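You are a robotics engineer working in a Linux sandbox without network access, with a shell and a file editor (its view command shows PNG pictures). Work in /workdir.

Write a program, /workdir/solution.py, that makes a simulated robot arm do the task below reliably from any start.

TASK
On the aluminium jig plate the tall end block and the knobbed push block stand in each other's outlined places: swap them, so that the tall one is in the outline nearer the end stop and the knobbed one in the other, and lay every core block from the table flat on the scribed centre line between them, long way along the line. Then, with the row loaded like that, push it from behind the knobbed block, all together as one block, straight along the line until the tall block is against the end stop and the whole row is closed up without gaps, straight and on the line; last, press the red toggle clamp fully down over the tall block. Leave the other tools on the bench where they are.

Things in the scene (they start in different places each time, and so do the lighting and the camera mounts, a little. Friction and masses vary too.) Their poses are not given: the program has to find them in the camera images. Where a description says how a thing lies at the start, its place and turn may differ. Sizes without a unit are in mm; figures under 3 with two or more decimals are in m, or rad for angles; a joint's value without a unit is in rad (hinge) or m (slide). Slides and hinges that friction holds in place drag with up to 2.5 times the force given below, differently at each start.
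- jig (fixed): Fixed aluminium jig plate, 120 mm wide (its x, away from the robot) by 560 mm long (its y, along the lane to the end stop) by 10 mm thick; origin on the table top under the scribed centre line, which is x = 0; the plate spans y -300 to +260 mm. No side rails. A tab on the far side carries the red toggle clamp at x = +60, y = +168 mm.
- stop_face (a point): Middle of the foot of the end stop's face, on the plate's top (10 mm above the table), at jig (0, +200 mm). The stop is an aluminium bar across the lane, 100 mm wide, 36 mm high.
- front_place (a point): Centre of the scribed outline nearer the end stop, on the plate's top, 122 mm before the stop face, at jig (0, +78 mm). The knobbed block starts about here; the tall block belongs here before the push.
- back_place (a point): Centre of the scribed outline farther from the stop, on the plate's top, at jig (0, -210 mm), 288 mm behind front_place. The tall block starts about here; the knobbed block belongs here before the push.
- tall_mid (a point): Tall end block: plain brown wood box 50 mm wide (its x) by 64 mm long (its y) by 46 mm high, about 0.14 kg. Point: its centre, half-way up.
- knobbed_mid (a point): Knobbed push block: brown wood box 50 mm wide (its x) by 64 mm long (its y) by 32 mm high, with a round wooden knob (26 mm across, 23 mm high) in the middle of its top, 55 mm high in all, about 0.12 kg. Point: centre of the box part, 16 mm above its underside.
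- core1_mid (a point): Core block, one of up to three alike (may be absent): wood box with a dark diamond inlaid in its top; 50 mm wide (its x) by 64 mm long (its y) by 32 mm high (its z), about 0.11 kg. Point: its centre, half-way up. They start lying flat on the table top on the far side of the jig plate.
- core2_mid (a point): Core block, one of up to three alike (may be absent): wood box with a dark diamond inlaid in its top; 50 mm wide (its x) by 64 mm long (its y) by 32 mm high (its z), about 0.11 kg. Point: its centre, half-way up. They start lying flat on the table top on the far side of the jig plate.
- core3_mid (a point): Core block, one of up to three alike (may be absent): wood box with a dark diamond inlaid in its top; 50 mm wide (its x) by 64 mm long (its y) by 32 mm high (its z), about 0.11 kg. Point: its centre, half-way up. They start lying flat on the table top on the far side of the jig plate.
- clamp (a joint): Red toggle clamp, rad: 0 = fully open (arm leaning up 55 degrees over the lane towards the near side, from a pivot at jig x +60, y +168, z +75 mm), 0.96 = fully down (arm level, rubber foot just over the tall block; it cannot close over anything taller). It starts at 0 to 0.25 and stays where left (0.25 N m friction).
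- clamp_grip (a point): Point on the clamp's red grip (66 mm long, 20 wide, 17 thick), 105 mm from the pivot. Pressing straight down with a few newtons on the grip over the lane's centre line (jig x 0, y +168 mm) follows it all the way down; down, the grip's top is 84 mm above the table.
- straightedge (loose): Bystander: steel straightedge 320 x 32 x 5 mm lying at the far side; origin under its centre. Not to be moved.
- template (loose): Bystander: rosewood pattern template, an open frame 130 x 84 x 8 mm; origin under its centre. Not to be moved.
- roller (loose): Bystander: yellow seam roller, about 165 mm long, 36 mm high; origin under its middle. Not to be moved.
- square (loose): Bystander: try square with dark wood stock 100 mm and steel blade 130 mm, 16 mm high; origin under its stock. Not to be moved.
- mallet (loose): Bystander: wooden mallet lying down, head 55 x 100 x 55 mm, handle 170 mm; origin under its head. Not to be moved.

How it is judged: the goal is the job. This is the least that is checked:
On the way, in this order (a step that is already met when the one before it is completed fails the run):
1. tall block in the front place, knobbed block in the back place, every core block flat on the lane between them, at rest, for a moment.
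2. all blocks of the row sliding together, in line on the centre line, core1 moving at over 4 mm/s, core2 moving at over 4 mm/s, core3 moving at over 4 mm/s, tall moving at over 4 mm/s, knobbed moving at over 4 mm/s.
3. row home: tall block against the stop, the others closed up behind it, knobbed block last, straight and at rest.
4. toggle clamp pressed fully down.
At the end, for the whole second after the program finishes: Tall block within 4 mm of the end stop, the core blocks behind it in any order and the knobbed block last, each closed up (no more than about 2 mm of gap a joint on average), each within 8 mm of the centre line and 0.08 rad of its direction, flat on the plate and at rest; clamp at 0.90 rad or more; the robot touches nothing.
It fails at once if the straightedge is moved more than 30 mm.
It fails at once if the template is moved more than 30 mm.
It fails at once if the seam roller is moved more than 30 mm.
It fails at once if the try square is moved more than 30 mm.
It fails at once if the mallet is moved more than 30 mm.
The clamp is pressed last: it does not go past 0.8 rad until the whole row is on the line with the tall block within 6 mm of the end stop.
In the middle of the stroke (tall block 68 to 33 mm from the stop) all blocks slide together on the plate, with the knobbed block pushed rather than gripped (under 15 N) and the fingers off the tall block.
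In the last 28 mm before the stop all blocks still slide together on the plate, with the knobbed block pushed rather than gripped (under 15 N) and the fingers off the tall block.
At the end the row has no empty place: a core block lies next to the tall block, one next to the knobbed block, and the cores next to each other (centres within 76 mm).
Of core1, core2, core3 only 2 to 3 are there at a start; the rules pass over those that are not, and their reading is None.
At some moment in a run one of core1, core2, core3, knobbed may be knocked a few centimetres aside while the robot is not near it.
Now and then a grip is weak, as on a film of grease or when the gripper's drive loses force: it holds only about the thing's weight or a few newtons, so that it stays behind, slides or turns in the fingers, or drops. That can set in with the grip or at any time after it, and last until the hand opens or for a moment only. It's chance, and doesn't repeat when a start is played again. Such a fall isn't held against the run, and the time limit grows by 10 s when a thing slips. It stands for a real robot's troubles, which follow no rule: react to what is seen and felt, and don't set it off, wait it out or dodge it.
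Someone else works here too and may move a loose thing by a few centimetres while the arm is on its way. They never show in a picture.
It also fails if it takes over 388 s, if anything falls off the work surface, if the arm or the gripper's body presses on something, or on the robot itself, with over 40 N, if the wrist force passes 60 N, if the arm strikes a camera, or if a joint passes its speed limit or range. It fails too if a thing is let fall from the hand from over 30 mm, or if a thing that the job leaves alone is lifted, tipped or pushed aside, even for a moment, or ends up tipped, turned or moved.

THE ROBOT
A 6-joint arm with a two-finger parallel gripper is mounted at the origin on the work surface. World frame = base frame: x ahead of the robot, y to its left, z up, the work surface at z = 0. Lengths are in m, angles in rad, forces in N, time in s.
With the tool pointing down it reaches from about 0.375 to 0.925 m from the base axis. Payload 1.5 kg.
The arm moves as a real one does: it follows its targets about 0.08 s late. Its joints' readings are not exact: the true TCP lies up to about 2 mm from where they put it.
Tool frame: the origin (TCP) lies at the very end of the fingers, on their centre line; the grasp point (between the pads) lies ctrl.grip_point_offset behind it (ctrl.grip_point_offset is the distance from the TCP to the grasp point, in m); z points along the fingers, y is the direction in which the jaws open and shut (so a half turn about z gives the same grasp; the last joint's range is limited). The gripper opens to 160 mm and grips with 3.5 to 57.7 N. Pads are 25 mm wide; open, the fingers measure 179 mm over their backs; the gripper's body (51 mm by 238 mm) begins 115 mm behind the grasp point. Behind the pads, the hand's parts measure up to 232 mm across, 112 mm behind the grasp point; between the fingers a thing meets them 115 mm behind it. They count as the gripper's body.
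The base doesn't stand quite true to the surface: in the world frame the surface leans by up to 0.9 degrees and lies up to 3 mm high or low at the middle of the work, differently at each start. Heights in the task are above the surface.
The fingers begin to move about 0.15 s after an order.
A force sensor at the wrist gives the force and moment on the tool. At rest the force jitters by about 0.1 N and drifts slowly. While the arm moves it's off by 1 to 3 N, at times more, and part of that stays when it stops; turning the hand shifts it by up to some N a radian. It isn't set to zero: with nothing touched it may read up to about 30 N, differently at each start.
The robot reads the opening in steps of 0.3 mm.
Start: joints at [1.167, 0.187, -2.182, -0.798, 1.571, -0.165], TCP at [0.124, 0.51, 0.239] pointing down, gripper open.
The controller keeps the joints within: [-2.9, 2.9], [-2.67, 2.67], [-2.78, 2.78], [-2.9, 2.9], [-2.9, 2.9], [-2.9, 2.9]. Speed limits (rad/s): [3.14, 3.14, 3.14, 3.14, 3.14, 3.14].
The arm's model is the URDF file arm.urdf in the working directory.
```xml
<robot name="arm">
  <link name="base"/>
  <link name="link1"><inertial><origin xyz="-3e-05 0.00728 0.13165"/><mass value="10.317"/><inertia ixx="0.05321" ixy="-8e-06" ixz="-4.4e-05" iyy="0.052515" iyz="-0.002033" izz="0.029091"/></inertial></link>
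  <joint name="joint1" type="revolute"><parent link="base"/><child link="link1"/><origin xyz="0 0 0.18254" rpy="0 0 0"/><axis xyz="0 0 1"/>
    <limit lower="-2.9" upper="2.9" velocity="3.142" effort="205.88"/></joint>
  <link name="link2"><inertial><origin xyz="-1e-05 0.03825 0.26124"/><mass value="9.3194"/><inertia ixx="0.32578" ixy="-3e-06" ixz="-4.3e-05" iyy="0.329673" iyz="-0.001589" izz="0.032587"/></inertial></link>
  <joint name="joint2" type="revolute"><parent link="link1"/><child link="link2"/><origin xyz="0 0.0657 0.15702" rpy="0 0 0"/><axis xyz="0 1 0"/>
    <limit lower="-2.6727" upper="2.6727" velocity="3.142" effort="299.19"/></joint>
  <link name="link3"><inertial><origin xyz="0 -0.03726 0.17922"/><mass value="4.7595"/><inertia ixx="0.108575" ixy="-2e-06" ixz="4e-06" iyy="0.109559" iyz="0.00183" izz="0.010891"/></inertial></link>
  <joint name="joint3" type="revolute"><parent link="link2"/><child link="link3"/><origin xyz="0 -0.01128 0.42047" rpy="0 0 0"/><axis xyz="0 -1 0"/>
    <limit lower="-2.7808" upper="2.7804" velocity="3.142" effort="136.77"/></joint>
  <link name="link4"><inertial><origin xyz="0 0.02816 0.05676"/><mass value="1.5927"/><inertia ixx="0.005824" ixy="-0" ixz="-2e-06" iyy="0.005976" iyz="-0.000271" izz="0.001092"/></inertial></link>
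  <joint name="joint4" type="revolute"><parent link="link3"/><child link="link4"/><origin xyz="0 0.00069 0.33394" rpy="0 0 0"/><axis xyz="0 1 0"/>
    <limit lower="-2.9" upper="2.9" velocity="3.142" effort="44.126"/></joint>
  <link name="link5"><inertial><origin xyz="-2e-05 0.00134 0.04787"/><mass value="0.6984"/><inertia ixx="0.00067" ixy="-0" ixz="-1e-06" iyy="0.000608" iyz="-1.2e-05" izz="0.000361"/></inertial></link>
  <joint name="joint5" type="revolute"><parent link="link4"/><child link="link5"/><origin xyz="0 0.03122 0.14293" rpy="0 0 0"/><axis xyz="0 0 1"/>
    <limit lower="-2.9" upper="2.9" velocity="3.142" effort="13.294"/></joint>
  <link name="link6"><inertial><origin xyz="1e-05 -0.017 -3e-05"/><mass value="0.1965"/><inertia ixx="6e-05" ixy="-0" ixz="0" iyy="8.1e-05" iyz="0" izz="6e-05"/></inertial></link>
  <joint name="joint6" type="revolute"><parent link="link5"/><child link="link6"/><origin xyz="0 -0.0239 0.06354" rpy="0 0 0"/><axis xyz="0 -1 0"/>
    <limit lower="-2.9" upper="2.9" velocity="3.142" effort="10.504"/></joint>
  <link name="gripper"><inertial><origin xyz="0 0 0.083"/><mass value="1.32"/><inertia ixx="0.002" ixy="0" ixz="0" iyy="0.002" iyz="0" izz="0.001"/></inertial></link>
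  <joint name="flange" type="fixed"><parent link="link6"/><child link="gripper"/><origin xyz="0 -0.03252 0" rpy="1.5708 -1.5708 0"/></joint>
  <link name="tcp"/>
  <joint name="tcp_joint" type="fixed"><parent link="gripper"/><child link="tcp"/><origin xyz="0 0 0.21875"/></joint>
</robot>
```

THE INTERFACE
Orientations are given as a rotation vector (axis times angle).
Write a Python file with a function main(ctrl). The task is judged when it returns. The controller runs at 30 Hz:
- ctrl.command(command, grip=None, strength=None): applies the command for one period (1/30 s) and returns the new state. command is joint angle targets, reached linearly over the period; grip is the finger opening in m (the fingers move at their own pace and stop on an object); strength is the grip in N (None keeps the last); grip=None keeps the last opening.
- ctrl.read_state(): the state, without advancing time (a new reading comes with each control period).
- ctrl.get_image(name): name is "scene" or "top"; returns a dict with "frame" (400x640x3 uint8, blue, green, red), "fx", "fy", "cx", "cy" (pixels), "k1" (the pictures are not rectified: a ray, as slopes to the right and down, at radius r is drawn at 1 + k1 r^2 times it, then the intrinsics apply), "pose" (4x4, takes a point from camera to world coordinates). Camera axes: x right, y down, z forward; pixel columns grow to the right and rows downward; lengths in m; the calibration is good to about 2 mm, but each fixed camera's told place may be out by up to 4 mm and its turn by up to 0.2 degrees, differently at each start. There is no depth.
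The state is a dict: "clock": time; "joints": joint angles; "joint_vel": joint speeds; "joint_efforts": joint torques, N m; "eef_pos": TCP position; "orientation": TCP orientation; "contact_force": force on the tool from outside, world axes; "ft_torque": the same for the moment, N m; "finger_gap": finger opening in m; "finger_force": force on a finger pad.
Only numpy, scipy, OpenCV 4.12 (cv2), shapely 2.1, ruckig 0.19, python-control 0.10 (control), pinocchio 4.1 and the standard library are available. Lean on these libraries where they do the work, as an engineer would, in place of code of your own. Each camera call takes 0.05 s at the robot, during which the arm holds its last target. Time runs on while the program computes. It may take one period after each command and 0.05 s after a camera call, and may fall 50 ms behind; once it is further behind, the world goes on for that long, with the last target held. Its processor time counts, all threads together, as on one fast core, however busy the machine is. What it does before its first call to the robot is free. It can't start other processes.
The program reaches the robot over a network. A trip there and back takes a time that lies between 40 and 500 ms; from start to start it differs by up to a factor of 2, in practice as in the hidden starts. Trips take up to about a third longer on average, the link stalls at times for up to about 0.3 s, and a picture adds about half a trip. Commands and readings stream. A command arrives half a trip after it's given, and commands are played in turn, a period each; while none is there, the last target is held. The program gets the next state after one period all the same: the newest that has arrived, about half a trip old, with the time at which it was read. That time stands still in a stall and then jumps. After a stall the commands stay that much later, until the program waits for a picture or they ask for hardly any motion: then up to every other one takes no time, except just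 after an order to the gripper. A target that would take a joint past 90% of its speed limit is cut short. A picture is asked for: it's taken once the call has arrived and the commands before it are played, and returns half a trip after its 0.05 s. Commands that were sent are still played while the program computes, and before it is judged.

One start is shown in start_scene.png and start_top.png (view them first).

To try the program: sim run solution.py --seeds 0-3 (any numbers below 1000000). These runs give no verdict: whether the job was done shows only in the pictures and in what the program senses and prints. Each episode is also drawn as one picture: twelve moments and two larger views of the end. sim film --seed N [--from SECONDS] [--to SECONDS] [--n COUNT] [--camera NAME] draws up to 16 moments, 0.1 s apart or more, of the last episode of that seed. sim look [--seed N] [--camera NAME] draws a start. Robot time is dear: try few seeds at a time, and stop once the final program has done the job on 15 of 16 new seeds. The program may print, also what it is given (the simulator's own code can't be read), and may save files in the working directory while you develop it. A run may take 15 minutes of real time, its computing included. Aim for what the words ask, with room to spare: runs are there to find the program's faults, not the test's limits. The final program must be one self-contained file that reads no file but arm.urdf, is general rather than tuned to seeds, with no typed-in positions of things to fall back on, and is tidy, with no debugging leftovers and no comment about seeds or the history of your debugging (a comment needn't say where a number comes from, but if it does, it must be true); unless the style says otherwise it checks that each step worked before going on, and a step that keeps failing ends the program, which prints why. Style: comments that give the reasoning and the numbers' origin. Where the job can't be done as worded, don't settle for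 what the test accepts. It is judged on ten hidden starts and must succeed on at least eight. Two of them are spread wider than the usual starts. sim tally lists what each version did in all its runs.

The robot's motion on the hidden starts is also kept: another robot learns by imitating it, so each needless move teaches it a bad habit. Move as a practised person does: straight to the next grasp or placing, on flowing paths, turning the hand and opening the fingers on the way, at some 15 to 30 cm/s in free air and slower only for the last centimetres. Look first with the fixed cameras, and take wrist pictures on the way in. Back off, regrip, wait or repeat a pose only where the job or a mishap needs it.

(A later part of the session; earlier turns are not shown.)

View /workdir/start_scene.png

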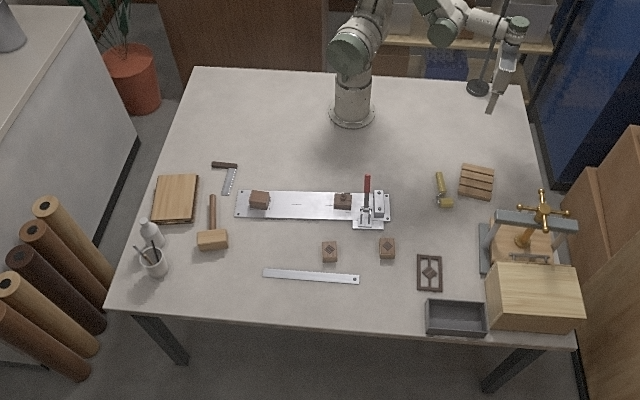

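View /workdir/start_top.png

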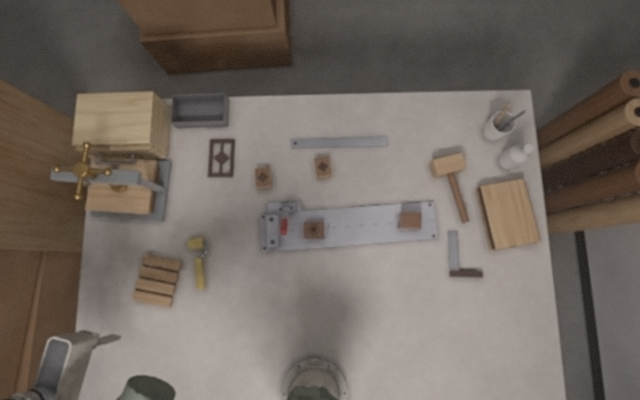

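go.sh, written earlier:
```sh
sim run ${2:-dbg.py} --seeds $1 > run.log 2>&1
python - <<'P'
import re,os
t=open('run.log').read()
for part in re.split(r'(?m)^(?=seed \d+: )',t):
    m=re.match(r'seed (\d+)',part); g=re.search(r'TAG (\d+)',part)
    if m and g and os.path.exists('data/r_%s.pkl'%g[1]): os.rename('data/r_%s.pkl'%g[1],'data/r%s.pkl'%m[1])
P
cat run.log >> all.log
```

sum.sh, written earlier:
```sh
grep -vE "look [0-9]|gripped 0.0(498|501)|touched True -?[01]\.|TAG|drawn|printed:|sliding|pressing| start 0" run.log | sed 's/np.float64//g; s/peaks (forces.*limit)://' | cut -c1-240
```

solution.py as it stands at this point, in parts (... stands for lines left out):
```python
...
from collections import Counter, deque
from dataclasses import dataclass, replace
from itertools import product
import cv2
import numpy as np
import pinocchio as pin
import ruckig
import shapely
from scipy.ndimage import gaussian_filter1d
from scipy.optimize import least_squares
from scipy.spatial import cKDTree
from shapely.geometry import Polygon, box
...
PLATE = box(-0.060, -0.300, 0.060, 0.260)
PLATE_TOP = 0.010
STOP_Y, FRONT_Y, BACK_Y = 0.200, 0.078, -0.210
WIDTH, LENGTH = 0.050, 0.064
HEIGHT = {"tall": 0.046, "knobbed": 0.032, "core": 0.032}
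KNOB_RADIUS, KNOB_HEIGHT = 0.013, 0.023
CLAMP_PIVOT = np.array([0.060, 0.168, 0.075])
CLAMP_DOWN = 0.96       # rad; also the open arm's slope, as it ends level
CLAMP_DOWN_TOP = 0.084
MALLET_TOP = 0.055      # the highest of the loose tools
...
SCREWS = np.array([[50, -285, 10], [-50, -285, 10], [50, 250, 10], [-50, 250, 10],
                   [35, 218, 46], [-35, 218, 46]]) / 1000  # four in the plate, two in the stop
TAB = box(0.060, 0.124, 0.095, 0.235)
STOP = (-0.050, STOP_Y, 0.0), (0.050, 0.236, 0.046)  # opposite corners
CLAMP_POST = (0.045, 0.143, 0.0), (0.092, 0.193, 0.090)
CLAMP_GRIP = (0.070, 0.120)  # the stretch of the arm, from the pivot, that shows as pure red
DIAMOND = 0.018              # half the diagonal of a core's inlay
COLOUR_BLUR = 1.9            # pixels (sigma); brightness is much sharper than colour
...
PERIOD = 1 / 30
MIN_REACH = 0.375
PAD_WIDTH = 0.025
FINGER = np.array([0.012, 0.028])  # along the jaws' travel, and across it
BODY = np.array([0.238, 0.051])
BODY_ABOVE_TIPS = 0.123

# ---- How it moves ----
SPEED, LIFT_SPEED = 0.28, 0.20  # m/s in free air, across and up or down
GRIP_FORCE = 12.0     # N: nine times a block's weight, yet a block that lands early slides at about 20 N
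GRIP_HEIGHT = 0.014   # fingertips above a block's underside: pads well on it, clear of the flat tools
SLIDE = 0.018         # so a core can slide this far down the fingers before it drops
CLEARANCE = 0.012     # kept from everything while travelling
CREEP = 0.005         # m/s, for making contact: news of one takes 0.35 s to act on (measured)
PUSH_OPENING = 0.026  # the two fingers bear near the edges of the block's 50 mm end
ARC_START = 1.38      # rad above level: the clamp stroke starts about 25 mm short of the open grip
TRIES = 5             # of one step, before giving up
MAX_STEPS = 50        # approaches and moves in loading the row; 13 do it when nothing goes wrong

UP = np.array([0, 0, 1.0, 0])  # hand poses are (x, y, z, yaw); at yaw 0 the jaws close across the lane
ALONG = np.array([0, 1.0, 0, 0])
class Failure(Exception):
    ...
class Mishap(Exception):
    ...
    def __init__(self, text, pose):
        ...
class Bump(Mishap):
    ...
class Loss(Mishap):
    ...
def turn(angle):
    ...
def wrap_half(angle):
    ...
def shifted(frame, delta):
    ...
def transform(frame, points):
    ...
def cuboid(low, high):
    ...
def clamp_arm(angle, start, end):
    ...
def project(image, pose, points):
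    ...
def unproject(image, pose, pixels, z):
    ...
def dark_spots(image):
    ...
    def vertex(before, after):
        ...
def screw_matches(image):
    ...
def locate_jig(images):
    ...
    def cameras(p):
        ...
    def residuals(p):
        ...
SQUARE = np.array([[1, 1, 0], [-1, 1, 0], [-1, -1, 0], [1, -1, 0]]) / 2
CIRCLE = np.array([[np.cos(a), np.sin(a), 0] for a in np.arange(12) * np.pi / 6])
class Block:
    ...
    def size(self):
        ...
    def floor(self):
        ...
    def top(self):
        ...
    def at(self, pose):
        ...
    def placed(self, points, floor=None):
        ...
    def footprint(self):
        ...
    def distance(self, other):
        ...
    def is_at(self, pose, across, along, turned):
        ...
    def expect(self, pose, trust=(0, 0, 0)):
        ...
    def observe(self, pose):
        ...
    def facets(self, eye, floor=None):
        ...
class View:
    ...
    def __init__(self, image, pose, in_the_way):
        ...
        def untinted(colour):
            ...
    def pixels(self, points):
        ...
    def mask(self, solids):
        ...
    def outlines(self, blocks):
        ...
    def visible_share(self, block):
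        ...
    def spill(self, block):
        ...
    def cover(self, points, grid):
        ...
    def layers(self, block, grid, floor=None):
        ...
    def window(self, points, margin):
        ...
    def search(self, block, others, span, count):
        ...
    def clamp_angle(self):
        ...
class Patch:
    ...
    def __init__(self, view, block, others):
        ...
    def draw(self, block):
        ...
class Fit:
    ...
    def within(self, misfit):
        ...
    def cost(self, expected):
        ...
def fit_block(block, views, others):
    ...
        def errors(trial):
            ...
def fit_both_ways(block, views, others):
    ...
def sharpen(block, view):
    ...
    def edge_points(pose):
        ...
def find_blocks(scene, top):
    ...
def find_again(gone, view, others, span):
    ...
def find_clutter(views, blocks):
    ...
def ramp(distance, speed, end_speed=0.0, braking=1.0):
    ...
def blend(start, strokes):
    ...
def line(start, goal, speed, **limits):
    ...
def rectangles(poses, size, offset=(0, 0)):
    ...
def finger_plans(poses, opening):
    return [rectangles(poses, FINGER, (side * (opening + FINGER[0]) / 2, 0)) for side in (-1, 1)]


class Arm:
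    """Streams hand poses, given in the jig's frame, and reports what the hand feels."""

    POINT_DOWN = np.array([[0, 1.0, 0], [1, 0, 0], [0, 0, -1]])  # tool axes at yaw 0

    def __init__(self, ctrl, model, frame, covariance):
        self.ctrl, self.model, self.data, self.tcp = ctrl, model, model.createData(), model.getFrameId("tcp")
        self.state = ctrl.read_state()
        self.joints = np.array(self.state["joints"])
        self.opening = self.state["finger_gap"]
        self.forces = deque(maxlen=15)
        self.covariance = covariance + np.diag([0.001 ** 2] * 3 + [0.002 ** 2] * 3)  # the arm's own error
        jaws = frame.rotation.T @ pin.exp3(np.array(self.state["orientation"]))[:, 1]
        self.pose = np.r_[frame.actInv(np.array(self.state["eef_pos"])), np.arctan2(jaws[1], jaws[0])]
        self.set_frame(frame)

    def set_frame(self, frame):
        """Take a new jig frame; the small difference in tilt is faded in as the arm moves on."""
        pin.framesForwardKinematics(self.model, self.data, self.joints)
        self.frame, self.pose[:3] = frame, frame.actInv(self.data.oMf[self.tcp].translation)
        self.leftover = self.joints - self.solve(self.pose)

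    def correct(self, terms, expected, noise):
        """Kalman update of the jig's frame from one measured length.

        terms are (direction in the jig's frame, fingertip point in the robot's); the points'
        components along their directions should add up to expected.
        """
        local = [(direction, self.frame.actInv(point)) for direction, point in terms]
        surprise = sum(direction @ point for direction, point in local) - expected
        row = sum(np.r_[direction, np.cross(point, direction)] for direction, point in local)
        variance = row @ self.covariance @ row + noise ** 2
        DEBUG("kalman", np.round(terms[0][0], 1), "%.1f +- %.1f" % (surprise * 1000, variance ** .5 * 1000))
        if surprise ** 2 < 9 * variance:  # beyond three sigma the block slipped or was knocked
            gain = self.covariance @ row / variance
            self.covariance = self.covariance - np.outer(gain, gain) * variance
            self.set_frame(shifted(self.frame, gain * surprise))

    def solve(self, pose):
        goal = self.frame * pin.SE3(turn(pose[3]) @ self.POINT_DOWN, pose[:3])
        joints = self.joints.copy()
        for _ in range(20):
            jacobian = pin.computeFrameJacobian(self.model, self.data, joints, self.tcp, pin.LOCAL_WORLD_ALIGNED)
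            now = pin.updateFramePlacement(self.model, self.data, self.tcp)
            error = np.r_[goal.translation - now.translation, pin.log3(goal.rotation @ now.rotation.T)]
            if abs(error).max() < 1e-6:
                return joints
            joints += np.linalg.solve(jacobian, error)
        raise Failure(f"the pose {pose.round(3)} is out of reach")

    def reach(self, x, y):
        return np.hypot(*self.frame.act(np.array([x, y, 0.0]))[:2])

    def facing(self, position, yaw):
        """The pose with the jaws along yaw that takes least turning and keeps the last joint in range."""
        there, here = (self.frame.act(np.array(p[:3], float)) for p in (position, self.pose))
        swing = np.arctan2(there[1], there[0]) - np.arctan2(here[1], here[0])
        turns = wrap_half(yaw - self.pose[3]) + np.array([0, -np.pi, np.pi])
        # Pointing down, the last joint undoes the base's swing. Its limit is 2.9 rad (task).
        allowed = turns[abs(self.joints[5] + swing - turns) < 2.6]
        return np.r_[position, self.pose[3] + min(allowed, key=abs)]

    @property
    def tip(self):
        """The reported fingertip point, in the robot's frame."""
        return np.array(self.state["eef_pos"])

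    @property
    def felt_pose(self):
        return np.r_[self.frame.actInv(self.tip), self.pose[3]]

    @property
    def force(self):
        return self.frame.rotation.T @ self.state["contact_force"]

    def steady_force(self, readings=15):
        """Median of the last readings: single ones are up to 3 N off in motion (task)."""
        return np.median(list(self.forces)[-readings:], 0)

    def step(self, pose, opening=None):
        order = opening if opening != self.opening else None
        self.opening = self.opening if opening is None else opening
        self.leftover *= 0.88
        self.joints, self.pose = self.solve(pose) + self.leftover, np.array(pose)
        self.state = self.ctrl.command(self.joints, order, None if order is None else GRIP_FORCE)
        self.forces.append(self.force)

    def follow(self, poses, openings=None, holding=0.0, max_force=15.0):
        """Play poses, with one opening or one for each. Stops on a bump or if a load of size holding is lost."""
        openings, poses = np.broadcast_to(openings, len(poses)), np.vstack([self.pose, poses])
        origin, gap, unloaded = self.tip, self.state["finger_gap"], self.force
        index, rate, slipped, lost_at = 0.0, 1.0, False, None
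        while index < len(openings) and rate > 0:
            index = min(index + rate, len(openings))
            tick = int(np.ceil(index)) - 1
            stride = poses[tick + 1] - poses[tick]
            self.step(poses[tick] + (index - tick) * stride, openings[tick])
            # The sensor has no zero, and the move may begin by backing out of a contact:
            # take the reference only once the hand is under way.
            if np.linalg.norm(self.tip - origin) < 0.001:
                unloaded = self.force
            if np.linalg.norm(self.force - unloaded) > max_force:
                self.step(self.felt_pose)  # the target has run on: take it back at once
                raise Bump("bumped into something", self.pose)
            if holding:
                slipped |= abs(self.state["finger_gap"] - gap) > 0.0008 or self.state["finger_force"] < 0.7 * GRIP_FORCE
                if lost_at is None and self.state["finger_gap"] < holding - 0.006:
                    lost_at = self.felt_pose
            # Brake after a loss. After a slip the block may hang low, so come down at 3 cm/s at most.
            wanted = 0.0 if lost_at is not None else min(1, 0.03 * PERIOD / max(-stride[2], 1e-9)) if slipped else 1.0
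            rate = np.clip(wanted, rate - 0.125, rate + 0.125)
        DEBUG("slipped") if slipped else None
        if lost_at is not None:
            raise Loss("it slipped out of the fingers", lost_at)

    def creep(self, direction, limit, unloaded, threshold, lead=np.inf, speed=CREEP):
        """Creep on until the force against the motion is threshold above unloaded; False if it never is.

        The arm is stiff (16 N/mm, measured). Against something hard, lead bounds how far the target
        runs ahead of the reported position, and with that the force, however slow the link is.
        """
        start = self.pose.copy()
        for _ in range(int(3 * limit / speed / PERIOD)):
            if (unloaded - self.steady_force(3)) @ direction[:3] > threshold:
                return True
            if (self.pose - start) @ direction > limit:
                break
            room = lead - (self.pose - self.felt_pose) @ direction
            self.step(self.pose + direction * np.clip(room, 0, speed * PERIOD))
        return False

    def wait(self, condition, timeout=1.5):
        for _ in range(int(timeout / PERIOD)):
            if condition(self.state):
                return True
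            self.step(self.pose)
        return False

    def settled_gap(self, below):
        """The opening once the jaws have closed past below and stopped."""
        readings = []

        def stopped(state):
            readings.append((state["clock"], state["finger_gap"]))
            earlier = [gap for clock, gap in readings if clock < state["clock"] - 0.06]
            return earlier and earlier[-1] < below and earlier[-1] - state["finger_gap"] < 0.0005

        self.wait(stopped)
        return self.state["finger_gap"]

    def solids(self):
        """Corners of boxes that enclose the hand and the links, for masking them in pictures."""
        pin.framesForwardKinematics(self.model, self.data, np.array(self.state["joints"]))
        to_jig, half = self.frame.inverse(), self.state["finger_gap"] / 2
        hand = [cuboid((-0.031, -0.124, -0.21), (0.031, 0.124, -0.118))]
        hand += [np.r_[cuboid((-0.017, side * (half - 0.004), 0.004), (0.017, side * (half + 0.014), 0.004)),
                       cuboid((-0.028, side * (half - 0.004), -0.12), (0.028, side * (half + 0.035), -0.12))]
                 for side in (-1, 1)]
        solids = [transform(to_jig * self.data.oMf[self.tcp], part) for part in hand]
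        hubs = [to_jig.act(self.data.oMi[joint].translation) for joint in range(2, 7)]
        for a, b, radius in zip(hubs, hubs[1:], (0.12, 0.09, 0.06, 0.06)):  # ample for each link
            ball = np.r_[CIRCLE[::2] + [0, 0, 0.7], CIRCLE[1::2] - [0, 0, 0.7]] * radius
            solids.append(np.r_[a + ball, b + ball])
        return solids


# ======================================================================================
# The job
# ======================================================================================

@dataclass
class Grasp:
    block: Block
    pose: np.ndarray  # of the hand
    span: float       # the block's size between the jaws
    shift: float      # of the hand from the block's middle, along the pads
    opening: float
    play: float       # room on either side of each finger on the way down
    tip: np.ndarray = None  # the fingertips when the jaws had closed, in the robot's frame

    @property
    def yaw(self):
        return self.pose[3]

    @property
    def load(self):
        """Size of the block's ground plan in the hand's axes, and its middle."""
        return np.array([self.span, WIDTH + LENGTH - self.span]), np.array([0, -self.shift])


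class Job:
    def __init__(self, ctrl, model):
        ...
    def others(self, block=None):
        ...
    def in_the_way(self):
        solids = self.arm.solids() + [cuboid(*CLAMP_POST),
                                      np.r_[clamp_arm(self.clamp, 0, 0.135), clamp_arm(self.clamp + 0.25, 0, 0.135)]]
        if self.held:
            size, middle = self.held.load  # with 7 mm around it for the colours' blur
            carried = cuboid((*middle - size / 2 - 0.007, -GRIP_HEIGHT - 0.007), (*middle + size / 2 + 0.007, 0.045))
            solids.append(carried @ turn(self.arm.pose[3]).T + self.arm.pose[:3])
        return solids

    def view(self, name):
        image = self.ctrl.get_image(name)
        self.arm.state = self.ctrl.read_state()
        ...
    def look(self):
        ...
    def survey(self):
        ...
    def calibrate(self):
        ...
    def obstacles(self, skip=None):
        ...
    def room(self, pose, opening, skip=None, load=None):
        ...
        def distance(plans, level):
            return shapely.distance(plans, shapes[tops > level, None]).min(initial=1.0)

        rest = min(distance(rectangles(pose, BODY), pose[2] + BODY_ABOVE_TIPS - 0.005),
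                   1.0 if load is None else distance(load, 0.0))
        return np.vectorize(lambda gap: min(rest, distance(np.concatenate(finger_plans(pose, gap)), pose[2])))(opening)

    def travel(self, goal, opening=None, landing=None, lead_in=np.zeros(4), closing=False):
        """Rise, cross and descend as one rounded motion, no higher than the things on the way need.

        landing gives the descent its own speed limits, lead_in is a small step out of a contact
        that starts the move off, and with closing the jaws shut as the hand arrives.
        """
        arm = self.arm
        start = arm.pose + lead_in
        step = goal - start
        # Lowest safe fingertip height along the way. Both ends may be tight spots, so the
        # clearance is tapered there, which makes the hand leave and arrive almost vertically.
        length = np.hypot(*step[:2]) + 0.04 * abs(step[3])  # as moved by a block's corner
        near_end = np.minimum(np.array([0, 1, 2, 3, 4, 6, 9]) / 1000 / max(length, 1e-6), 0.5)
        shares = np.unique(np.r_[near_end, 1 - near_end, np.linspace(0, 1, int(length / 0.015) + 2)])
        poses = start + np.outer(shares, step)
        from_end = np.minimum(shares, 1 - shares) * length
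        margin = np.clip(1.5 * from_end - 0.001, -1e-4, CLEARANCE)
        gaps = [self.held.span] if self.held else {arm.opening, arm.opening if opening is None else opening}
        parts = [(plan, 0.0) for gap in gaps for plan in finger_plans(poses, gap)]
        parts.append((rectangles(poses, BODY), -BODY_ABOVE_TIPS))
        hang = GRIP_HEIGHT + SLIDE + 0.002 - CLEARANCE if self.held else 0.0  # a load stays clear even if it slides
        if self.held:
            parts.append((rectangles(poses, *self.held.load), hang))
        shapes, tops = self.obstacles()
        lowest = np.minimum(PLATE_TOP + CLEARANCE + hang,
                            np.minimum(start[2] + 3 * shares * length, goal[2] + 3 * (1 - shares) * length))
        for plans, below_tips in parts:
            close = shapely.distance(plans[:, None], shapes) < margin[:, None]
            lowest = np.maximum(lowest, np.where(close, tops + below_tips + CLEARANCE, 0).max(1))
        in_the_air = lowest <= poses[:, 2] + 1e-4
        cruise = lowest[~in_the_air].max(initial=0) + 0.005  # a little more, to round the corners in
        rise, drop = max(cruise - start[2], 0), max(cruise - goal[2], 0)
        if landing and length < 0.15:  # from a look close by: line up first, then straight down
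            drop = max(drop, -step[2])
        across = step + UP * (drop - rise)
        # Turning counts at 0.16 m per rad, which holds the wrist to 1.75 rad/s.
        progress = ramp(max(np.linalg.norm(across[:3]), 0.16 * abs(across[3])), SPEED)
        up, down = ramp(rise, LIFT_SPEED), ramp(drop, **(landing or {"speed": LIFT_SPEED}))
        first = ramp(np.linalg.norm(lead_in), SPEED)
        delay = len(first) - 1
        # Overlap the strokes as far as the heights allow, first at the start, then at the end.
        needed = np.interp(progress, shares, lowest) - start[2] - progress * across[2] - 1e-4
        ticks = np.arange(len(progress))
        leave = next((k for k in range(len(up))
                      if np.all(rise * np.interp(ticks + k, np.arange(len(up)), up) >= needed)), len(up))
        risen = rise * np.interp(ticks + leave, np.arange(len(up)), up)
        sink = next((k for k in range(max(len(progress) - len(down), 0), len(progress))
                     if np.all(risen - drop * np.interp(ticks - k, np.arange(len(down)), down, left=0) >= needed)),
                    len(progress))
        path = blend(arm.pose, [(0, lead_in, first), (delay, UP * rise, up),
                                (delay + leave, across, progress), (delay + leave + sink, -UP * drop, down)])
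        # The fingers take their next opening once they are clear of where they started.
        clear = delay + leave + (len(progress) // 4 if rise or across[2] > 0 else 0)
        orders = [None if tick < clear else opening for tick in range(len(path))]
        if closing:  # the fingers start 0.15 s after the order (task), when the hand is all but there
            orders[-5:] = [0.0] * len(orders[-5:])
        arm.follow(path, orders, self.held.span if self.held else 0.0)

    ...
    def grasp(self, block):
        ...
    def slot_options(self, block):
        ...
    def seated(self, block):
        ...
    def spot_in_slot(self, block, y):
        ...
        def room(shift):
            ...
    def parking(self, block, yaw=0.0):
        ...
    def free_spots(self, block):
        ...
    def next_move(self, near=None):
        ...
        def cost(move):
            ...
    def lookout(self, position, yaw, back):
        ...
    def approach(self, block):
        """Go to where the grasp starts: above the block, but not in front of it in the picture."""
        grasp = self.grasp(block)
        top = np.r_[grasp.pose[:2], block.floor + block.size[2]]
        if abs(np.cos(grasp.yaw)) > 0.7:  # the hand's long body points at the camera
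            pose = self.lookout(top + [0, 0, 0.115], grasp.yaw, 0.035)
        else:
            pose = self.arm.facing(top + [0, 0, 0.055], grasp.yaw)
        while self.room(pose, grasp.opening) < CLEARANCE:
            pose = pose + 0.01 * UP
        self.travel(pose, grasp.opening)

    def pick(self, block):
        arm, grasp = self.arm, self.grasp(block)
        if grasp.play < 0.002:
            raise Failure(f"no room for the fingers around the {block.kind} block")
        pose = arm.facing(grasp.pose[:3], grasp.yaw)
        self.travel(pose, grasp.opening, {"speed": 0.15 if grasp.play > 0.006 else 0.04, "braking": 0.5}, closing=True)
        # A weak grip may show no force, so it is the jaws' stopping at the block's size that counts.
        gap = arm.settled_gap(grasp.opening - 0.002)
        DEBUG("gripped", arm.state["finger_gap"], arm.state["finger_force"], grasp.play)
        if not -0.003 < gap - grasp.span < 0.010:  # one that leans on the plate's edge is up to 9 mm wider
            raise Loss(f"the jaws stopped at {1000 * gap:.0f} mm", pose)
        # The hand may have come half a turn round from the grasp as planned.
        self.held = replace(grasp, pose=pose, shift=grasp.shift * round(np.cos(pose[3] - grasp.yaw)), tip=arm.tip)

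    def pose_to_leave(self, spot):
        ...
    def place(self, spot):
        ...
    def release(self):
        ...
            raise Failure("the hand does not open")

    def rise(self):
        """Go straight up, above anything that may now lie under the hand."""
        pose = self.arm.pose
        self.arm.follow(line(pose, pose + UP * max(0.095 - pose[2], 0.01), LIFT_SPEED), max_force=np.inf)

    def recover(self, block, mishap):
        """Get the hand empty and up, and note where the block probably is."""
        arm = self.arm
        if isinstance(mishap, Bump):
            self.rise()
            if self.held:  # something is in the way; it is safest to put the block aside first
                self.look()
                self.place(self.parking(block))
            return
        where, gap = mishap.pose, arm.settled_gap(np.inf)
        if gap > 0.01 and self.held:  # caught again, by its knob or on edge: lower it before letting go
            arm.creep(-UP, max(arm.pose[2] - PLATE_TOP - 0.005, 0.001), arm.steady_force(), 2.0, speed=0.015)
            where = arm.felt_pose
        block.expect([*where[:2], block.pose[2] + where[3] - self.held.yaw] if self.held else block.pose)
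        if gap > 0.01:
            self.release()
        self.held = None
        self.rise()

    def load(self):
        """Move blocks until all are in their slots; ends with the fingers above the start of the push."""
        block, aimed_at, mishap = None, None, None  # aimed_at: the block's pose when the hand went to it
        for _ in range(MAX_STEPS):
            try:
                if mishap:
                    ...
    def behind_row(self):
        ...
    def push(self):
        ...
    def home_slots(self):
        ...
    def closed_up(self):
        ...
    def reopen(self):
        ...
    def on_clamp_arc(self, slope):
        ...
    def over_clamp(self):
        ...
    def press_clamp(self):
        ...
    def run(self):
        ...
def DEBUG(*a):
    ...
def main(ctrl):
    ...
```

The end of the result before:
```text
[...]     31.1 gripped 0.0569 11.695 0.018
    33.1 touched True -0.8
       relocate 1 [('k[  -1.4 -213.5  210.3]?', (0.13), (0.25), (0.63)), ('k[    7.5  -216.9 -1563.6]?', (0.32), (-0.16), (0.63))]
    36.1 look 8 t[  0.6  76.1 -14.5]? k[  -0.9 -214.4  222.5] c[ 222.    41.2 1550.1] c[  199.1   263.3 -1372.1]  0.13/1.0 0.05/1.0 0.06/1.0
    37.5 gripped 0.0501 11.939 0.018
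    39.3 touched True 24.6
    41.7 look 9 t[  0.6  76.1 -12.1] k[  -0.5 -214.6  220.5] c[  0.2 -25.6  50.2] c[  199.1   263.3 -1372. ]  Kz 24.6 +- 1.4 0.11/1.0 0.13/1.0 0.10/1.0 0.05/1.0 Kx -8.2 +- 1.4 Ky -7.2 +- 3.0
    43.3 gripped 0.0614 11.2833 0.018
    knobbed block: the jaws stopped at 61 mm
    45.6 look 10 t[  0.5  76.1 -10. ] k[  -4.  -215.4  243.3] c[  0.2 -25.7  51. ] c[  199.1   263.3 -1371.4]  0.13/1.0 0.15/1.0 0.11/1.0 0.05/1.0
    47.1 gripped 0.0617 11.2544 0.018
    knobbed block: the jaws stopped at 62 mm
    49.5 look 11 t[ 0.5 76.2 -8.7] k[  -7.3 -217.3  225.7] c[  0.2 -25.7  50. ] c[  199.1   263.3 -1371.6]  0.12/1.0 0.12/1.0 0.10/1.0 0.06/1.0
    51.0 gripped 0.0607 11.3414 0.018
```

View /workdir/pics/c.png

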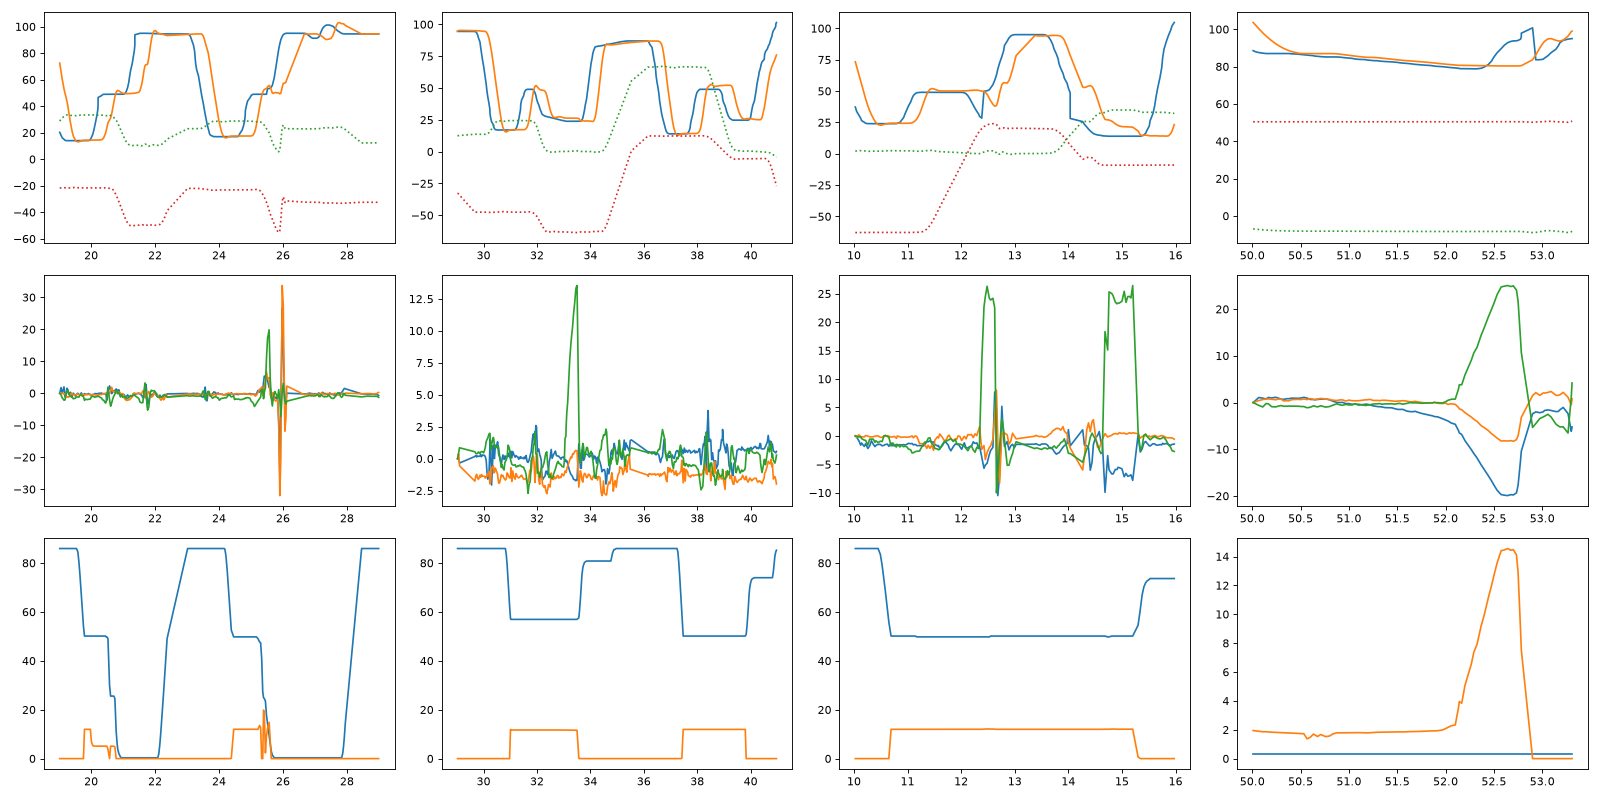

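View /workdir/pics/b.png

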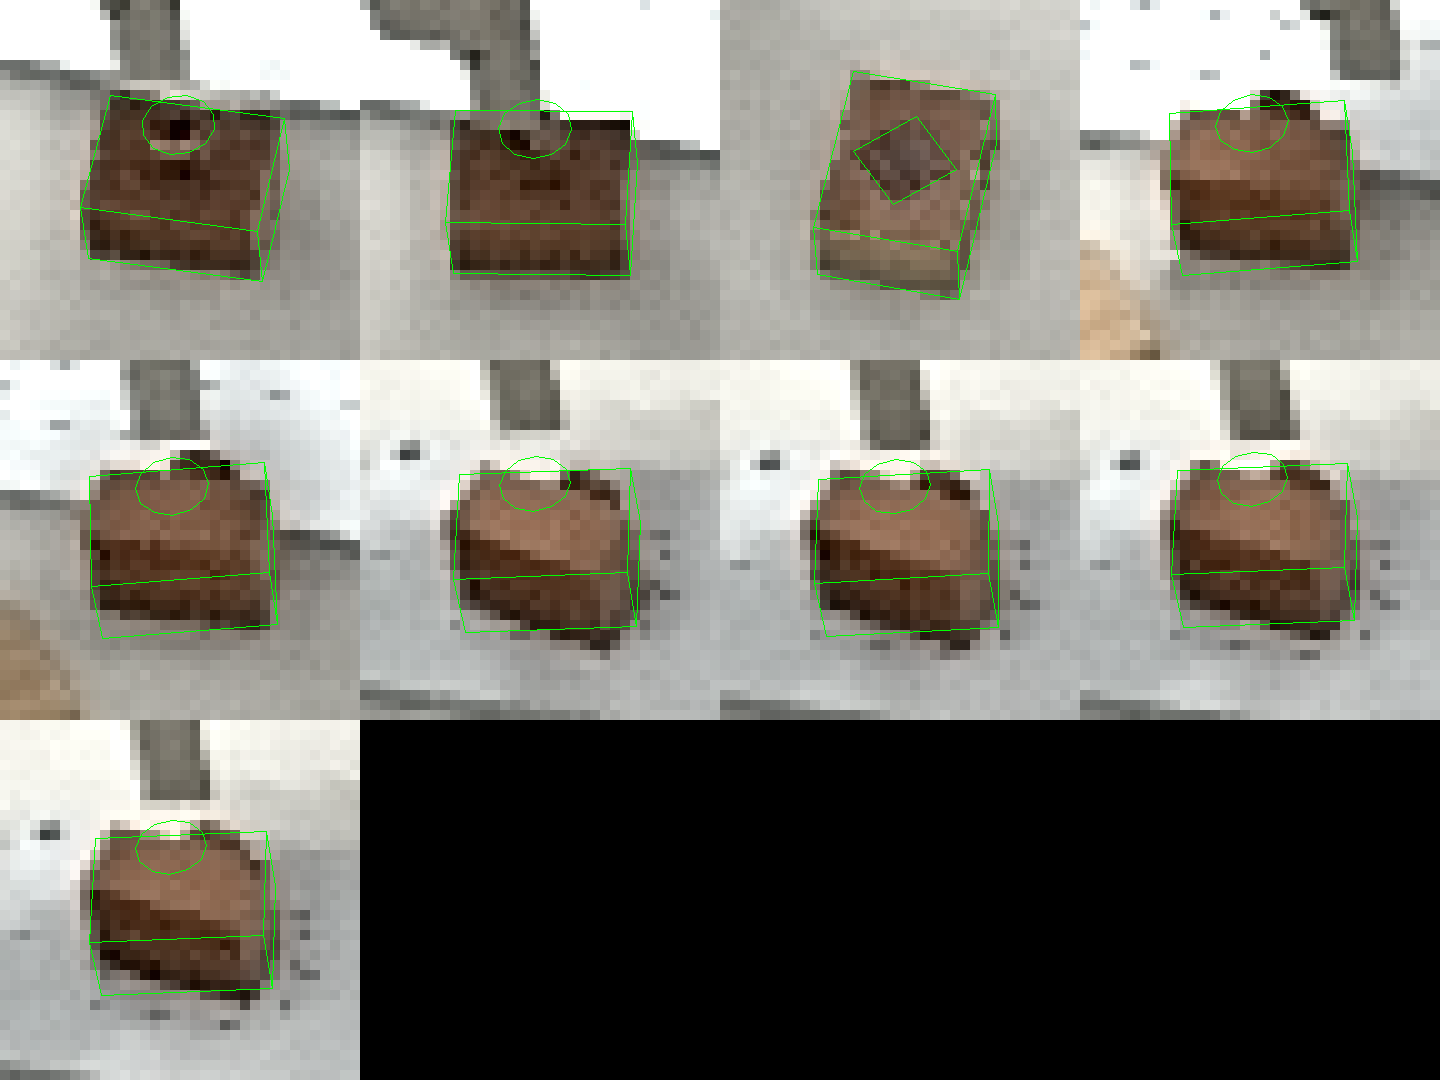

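```bash
cd /workdir; python - <<'E'
exec(open('dev/ed.py').read())
rep("def follow(self, poses, openings=None, holding=0.0, max_force=15.0):","def follow(self, poses, openings=None, holding=0.0, max_force=15.0, free_after=0.001):")
rep("if np.linalg.norm(self.tip - origin) < 0.001:","if np.linalg.norm(self.tip - origin) < free_after:")
rep('''                self.step(self.felt_pose)  # the target has run on: take it back at once
                raise Bump("bumped into something", self.pose)
''','''                # The target has run on: take it back at once, but at speed only upwards, to spare a jolt.
                back = self.felt_pose - self.pose
                self.step(self.pose + (back if np.hypot(*back[:2]) < 0.03 else UP * max(back[2], 0)))
                raise Bump("bumped into something", self.felt_pose)
''')
rep("lead_in=np.zeros(4), closing=False):","lead_in=np.zeros(4), close_to=None):")
rep("and with closing the jaws shut as the hand arrives.","and close_to an opening for the jaws to take as the hand arrives.")
rep("        if closing:  #","        if close_to:  #"); rep("[0.0] * len(orders[-5:])","[close_to] * len(orders[-5:])")
rep("        arm.follow(path, orders, self.held.span if self.held else 0.0)","        arm.follow(path, orders, self.held.span if self.held else 0.0,\n                   free_after=max(0.001, np.linalg.norm(lead_in) / 2))")
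rep("closing=True)","\n                    close_to=grasp.span - SQUEEZE)")
rep("CLEARANCE = 0.012 ","SQUEEZE = 0.010       # the jaws aim this far inside a block: a loss shows, and they cannot snag the knob\nCLEARANCE = 0.012 ")
rep('''        for plans, below_tips in parts''','''        if self.held:
            # A weak grip leaves the block behind, or lets it hang low. Going sideways then would drag
            # and tip it, so near the ground the way is steep until the fingertips are above its top.
            steep = self.held.block.top - self.held.pose[2] + 0.003
            for end, share in ((start, shares), (goal, 1 - shares)):
                if end[2] < PLATE_TOP + 2 * GRIP_HEIGHT:
                    near = share * length < 0.01
                    lowest[near] = np.maximum(lowest, end[2] + np.minimum(8 * share * length, steep))[near]
        for plans, below_tips in parts''')
between("    def recover(self","    def load(self)",'''    def recover(self, block, mishap):
        """Get the hand empty and up, and note where the block probably is."""
        arm, grasp = self.arm, self.held
        if grasp and arm.settled_gap(np.inf) > grasp.span - 0.006:  # still held: something was in its way
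            self.rise()
            self.look()
            spots = self.free_spots(block) if self.mishaps[block] == 1 else []
            self.place(spots[0] if spots else self.parking(block))
            return
        if grasp:
            block.expect([*mishap.pose[:2], block.pose[2] + mishap.pose[3] - grasp.yaw])
        self.held = None
        if arm.state["finger_gap"] > arm.opening + 0.002:  # the jaws are on something, but not as planned
            self.release()
        self.rise()

''')
save()
E
grep -n "self.travel(pose, grasp.opening" -A2 solution.py; bash go.sh 66,100-106; bash dev/sum.sh | grep -v relocate
```

```text
1107:        self.travel(pose, grasp.opening)
1108-
1109-    def pick(self, block):
--
1114:        self.travel(pose, grasp.opening, {"speed": 0.15 if grasp.play > 0.006 else 0.04, "braking": 0.5}, 
1115-                    close_to=grasp.span - SQUEEZE)
1116-        # A weak grip may show no force, so it is the jaws' stopping at the block's size that counts.
seed 66: ran (62.23 s, 1.27 s of it while the program computed)
   {'wrist_N': 32.66, 'joint_speed': 0.65}; upsets: ['core2 was moved 17 mm at 6.0 s']
    core block: found 18 mm from where it should be
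    13.7 gripped 0.0512 11.6585 0.018
    16.0 touched True 2.9
    28.0 slipped
    core block: it slipped out of the fingers
    51.5 stopped True 0.0033 [-0.1 -5.3 -0.9]
    58.1 pressed True 0.0813 [-4.8 -0.8 11.8]
    59.9 clamp 0.98
    done: the row is home and clamped
seed 100: ran (63.33 s, 0.88 s of it while the program computed)
   {'wrist_N': 35.37, 'joint_speed': 0.54}; upsets: ['knobbed knocked at 9.9 s']
    knobbed block: found 37 mm from where it should be
    14.4 touched True 3.3
    20.1 touched True 2.0
    53.5 stopped True 0.0006 [ 0.  -6.8 -0.2]
    59.7 pressed True 0.0821 [-7.4 -1.4 13.6]
    61.2 clamp 0.92
    done: the row is home and clamped
seed 101: ran (64.78 s, 0.75 s of it while the program computed)
   {'wrist_N': 36.06, 'joint_speed': 0.63}; upsets: ['core1 knocked at 35.4 s']
    12.8 gripped 0.0505 11.8478 0.018
    20.3 slipped
    knobbed block: it slipped out of the fingers
    core block: found 40 mm from where it should be
    44.4 gripped 0.0505 11.801 0.018
    54.3 stopped True -0.0034 [ 0.5 -5.8 -0.6]
    60.8 pressed True 0.0809 [-7.9 -1.6 13.1]
    62.5 clamp 0.94
    done: the row is home and clamped
seed 102: ran (60.29 s, 0.87 s of it while the program computed)
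   {'wrist_N': 33.36, 'joint_speed': 0.69}; upsets: ['core1 was moved 26 mm at 4.3 s', 'core3 knocked at 10.8 s']
    core block: found 24 mm from where it should be
    9.0 slipped
    9.1 touched True 4.8
    core block: found 43 mm from where it should be
    13.1 gripped 0.0505 11.8799 0.018
    28.8 touched False -3.7
    49.9 stopped True -0.0 [ 0.1 -6.8 -0.3]
    56.5 pressed True 0.0814 [-1.6 -1.4 13.6]
    58.1 clamp 0.96
    done: the row is home and clamped
seed 103: ran (58.94 s, 1.07 s of it while the program computed)
   {'wrist_N': 35.73, 'joint_speed': 0.63}; upsets: ['core1 was moved 18 mm at 4.8 s', 'core2 knocked at 30.3 s']
    core block: found 16 mm from where it should be
    core block: found 39 mm from where it should be
    49.2 stopped True -0.0015 [-1.1 -5.9 -1.1]
    55.3 pressed True 0.0818 [-5.6 -0.4 13.9]
    56.8 clamp 0.92
    done: the row is home and clamped
seed 104: ran (59.54 s, 0.99 s of it while the program computed)
   {'wrist_N': 33.53, 'joint_speed': 0.67}; upsets: ['core1 knocked at 31.4 s']
    14.3 slipped
    tall block: it slipped out of the fingers
    17.9 gripped 0.0505 11.8701 0.018
    core block: found 51 mm from where it should be
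    49.5 stopped True 0.0008 [-1.6 -5.6 -1.4]
    55.6 pressed True 0.0836 [-3.8 -1.2 13.3]
    57.2 clamp 0.94
    done: the row is home and clamped
seed 105: ran (60.63 s, 1.1 s of it while the program computed)
   {'wrist_N': 30.09, 'joint_speed': 0.55}; upsets: ['core1 was moved 29 mm at 4.5 s', 'core2 knocked at 31.1 s']
    core block: found 31 mm from where it should be
    17.6 gripped 0.0505 11.8622 0.018
    core block: found 45 mm from where it should be
    51.6 stopped True -0.0004 [-0.4 -6.8  0.5]
    57.2 pressed True 0.0831 [-7.5 -2.6 12.2]
    58.6 clamp 0.96
    done: the row is home and clamped
seed 106: ran (56.6 s, 2.14 s of it while the program computed)
   {'wrist_N': 16.83, 'joint_speed': 0.61}; upsets: ['core2 knocked at 45.1 s']
    49.3 stopped False 0.0071 [ 0.7 -1.5  1.1]
    core block: found 71 mm from where it should be
    core block: found 39 mm from where it should be
    core block: found 13 mm from where it should be
    tall block: found 161 mm from where it should be
    stopped: the core block cannot be found
8 run
```

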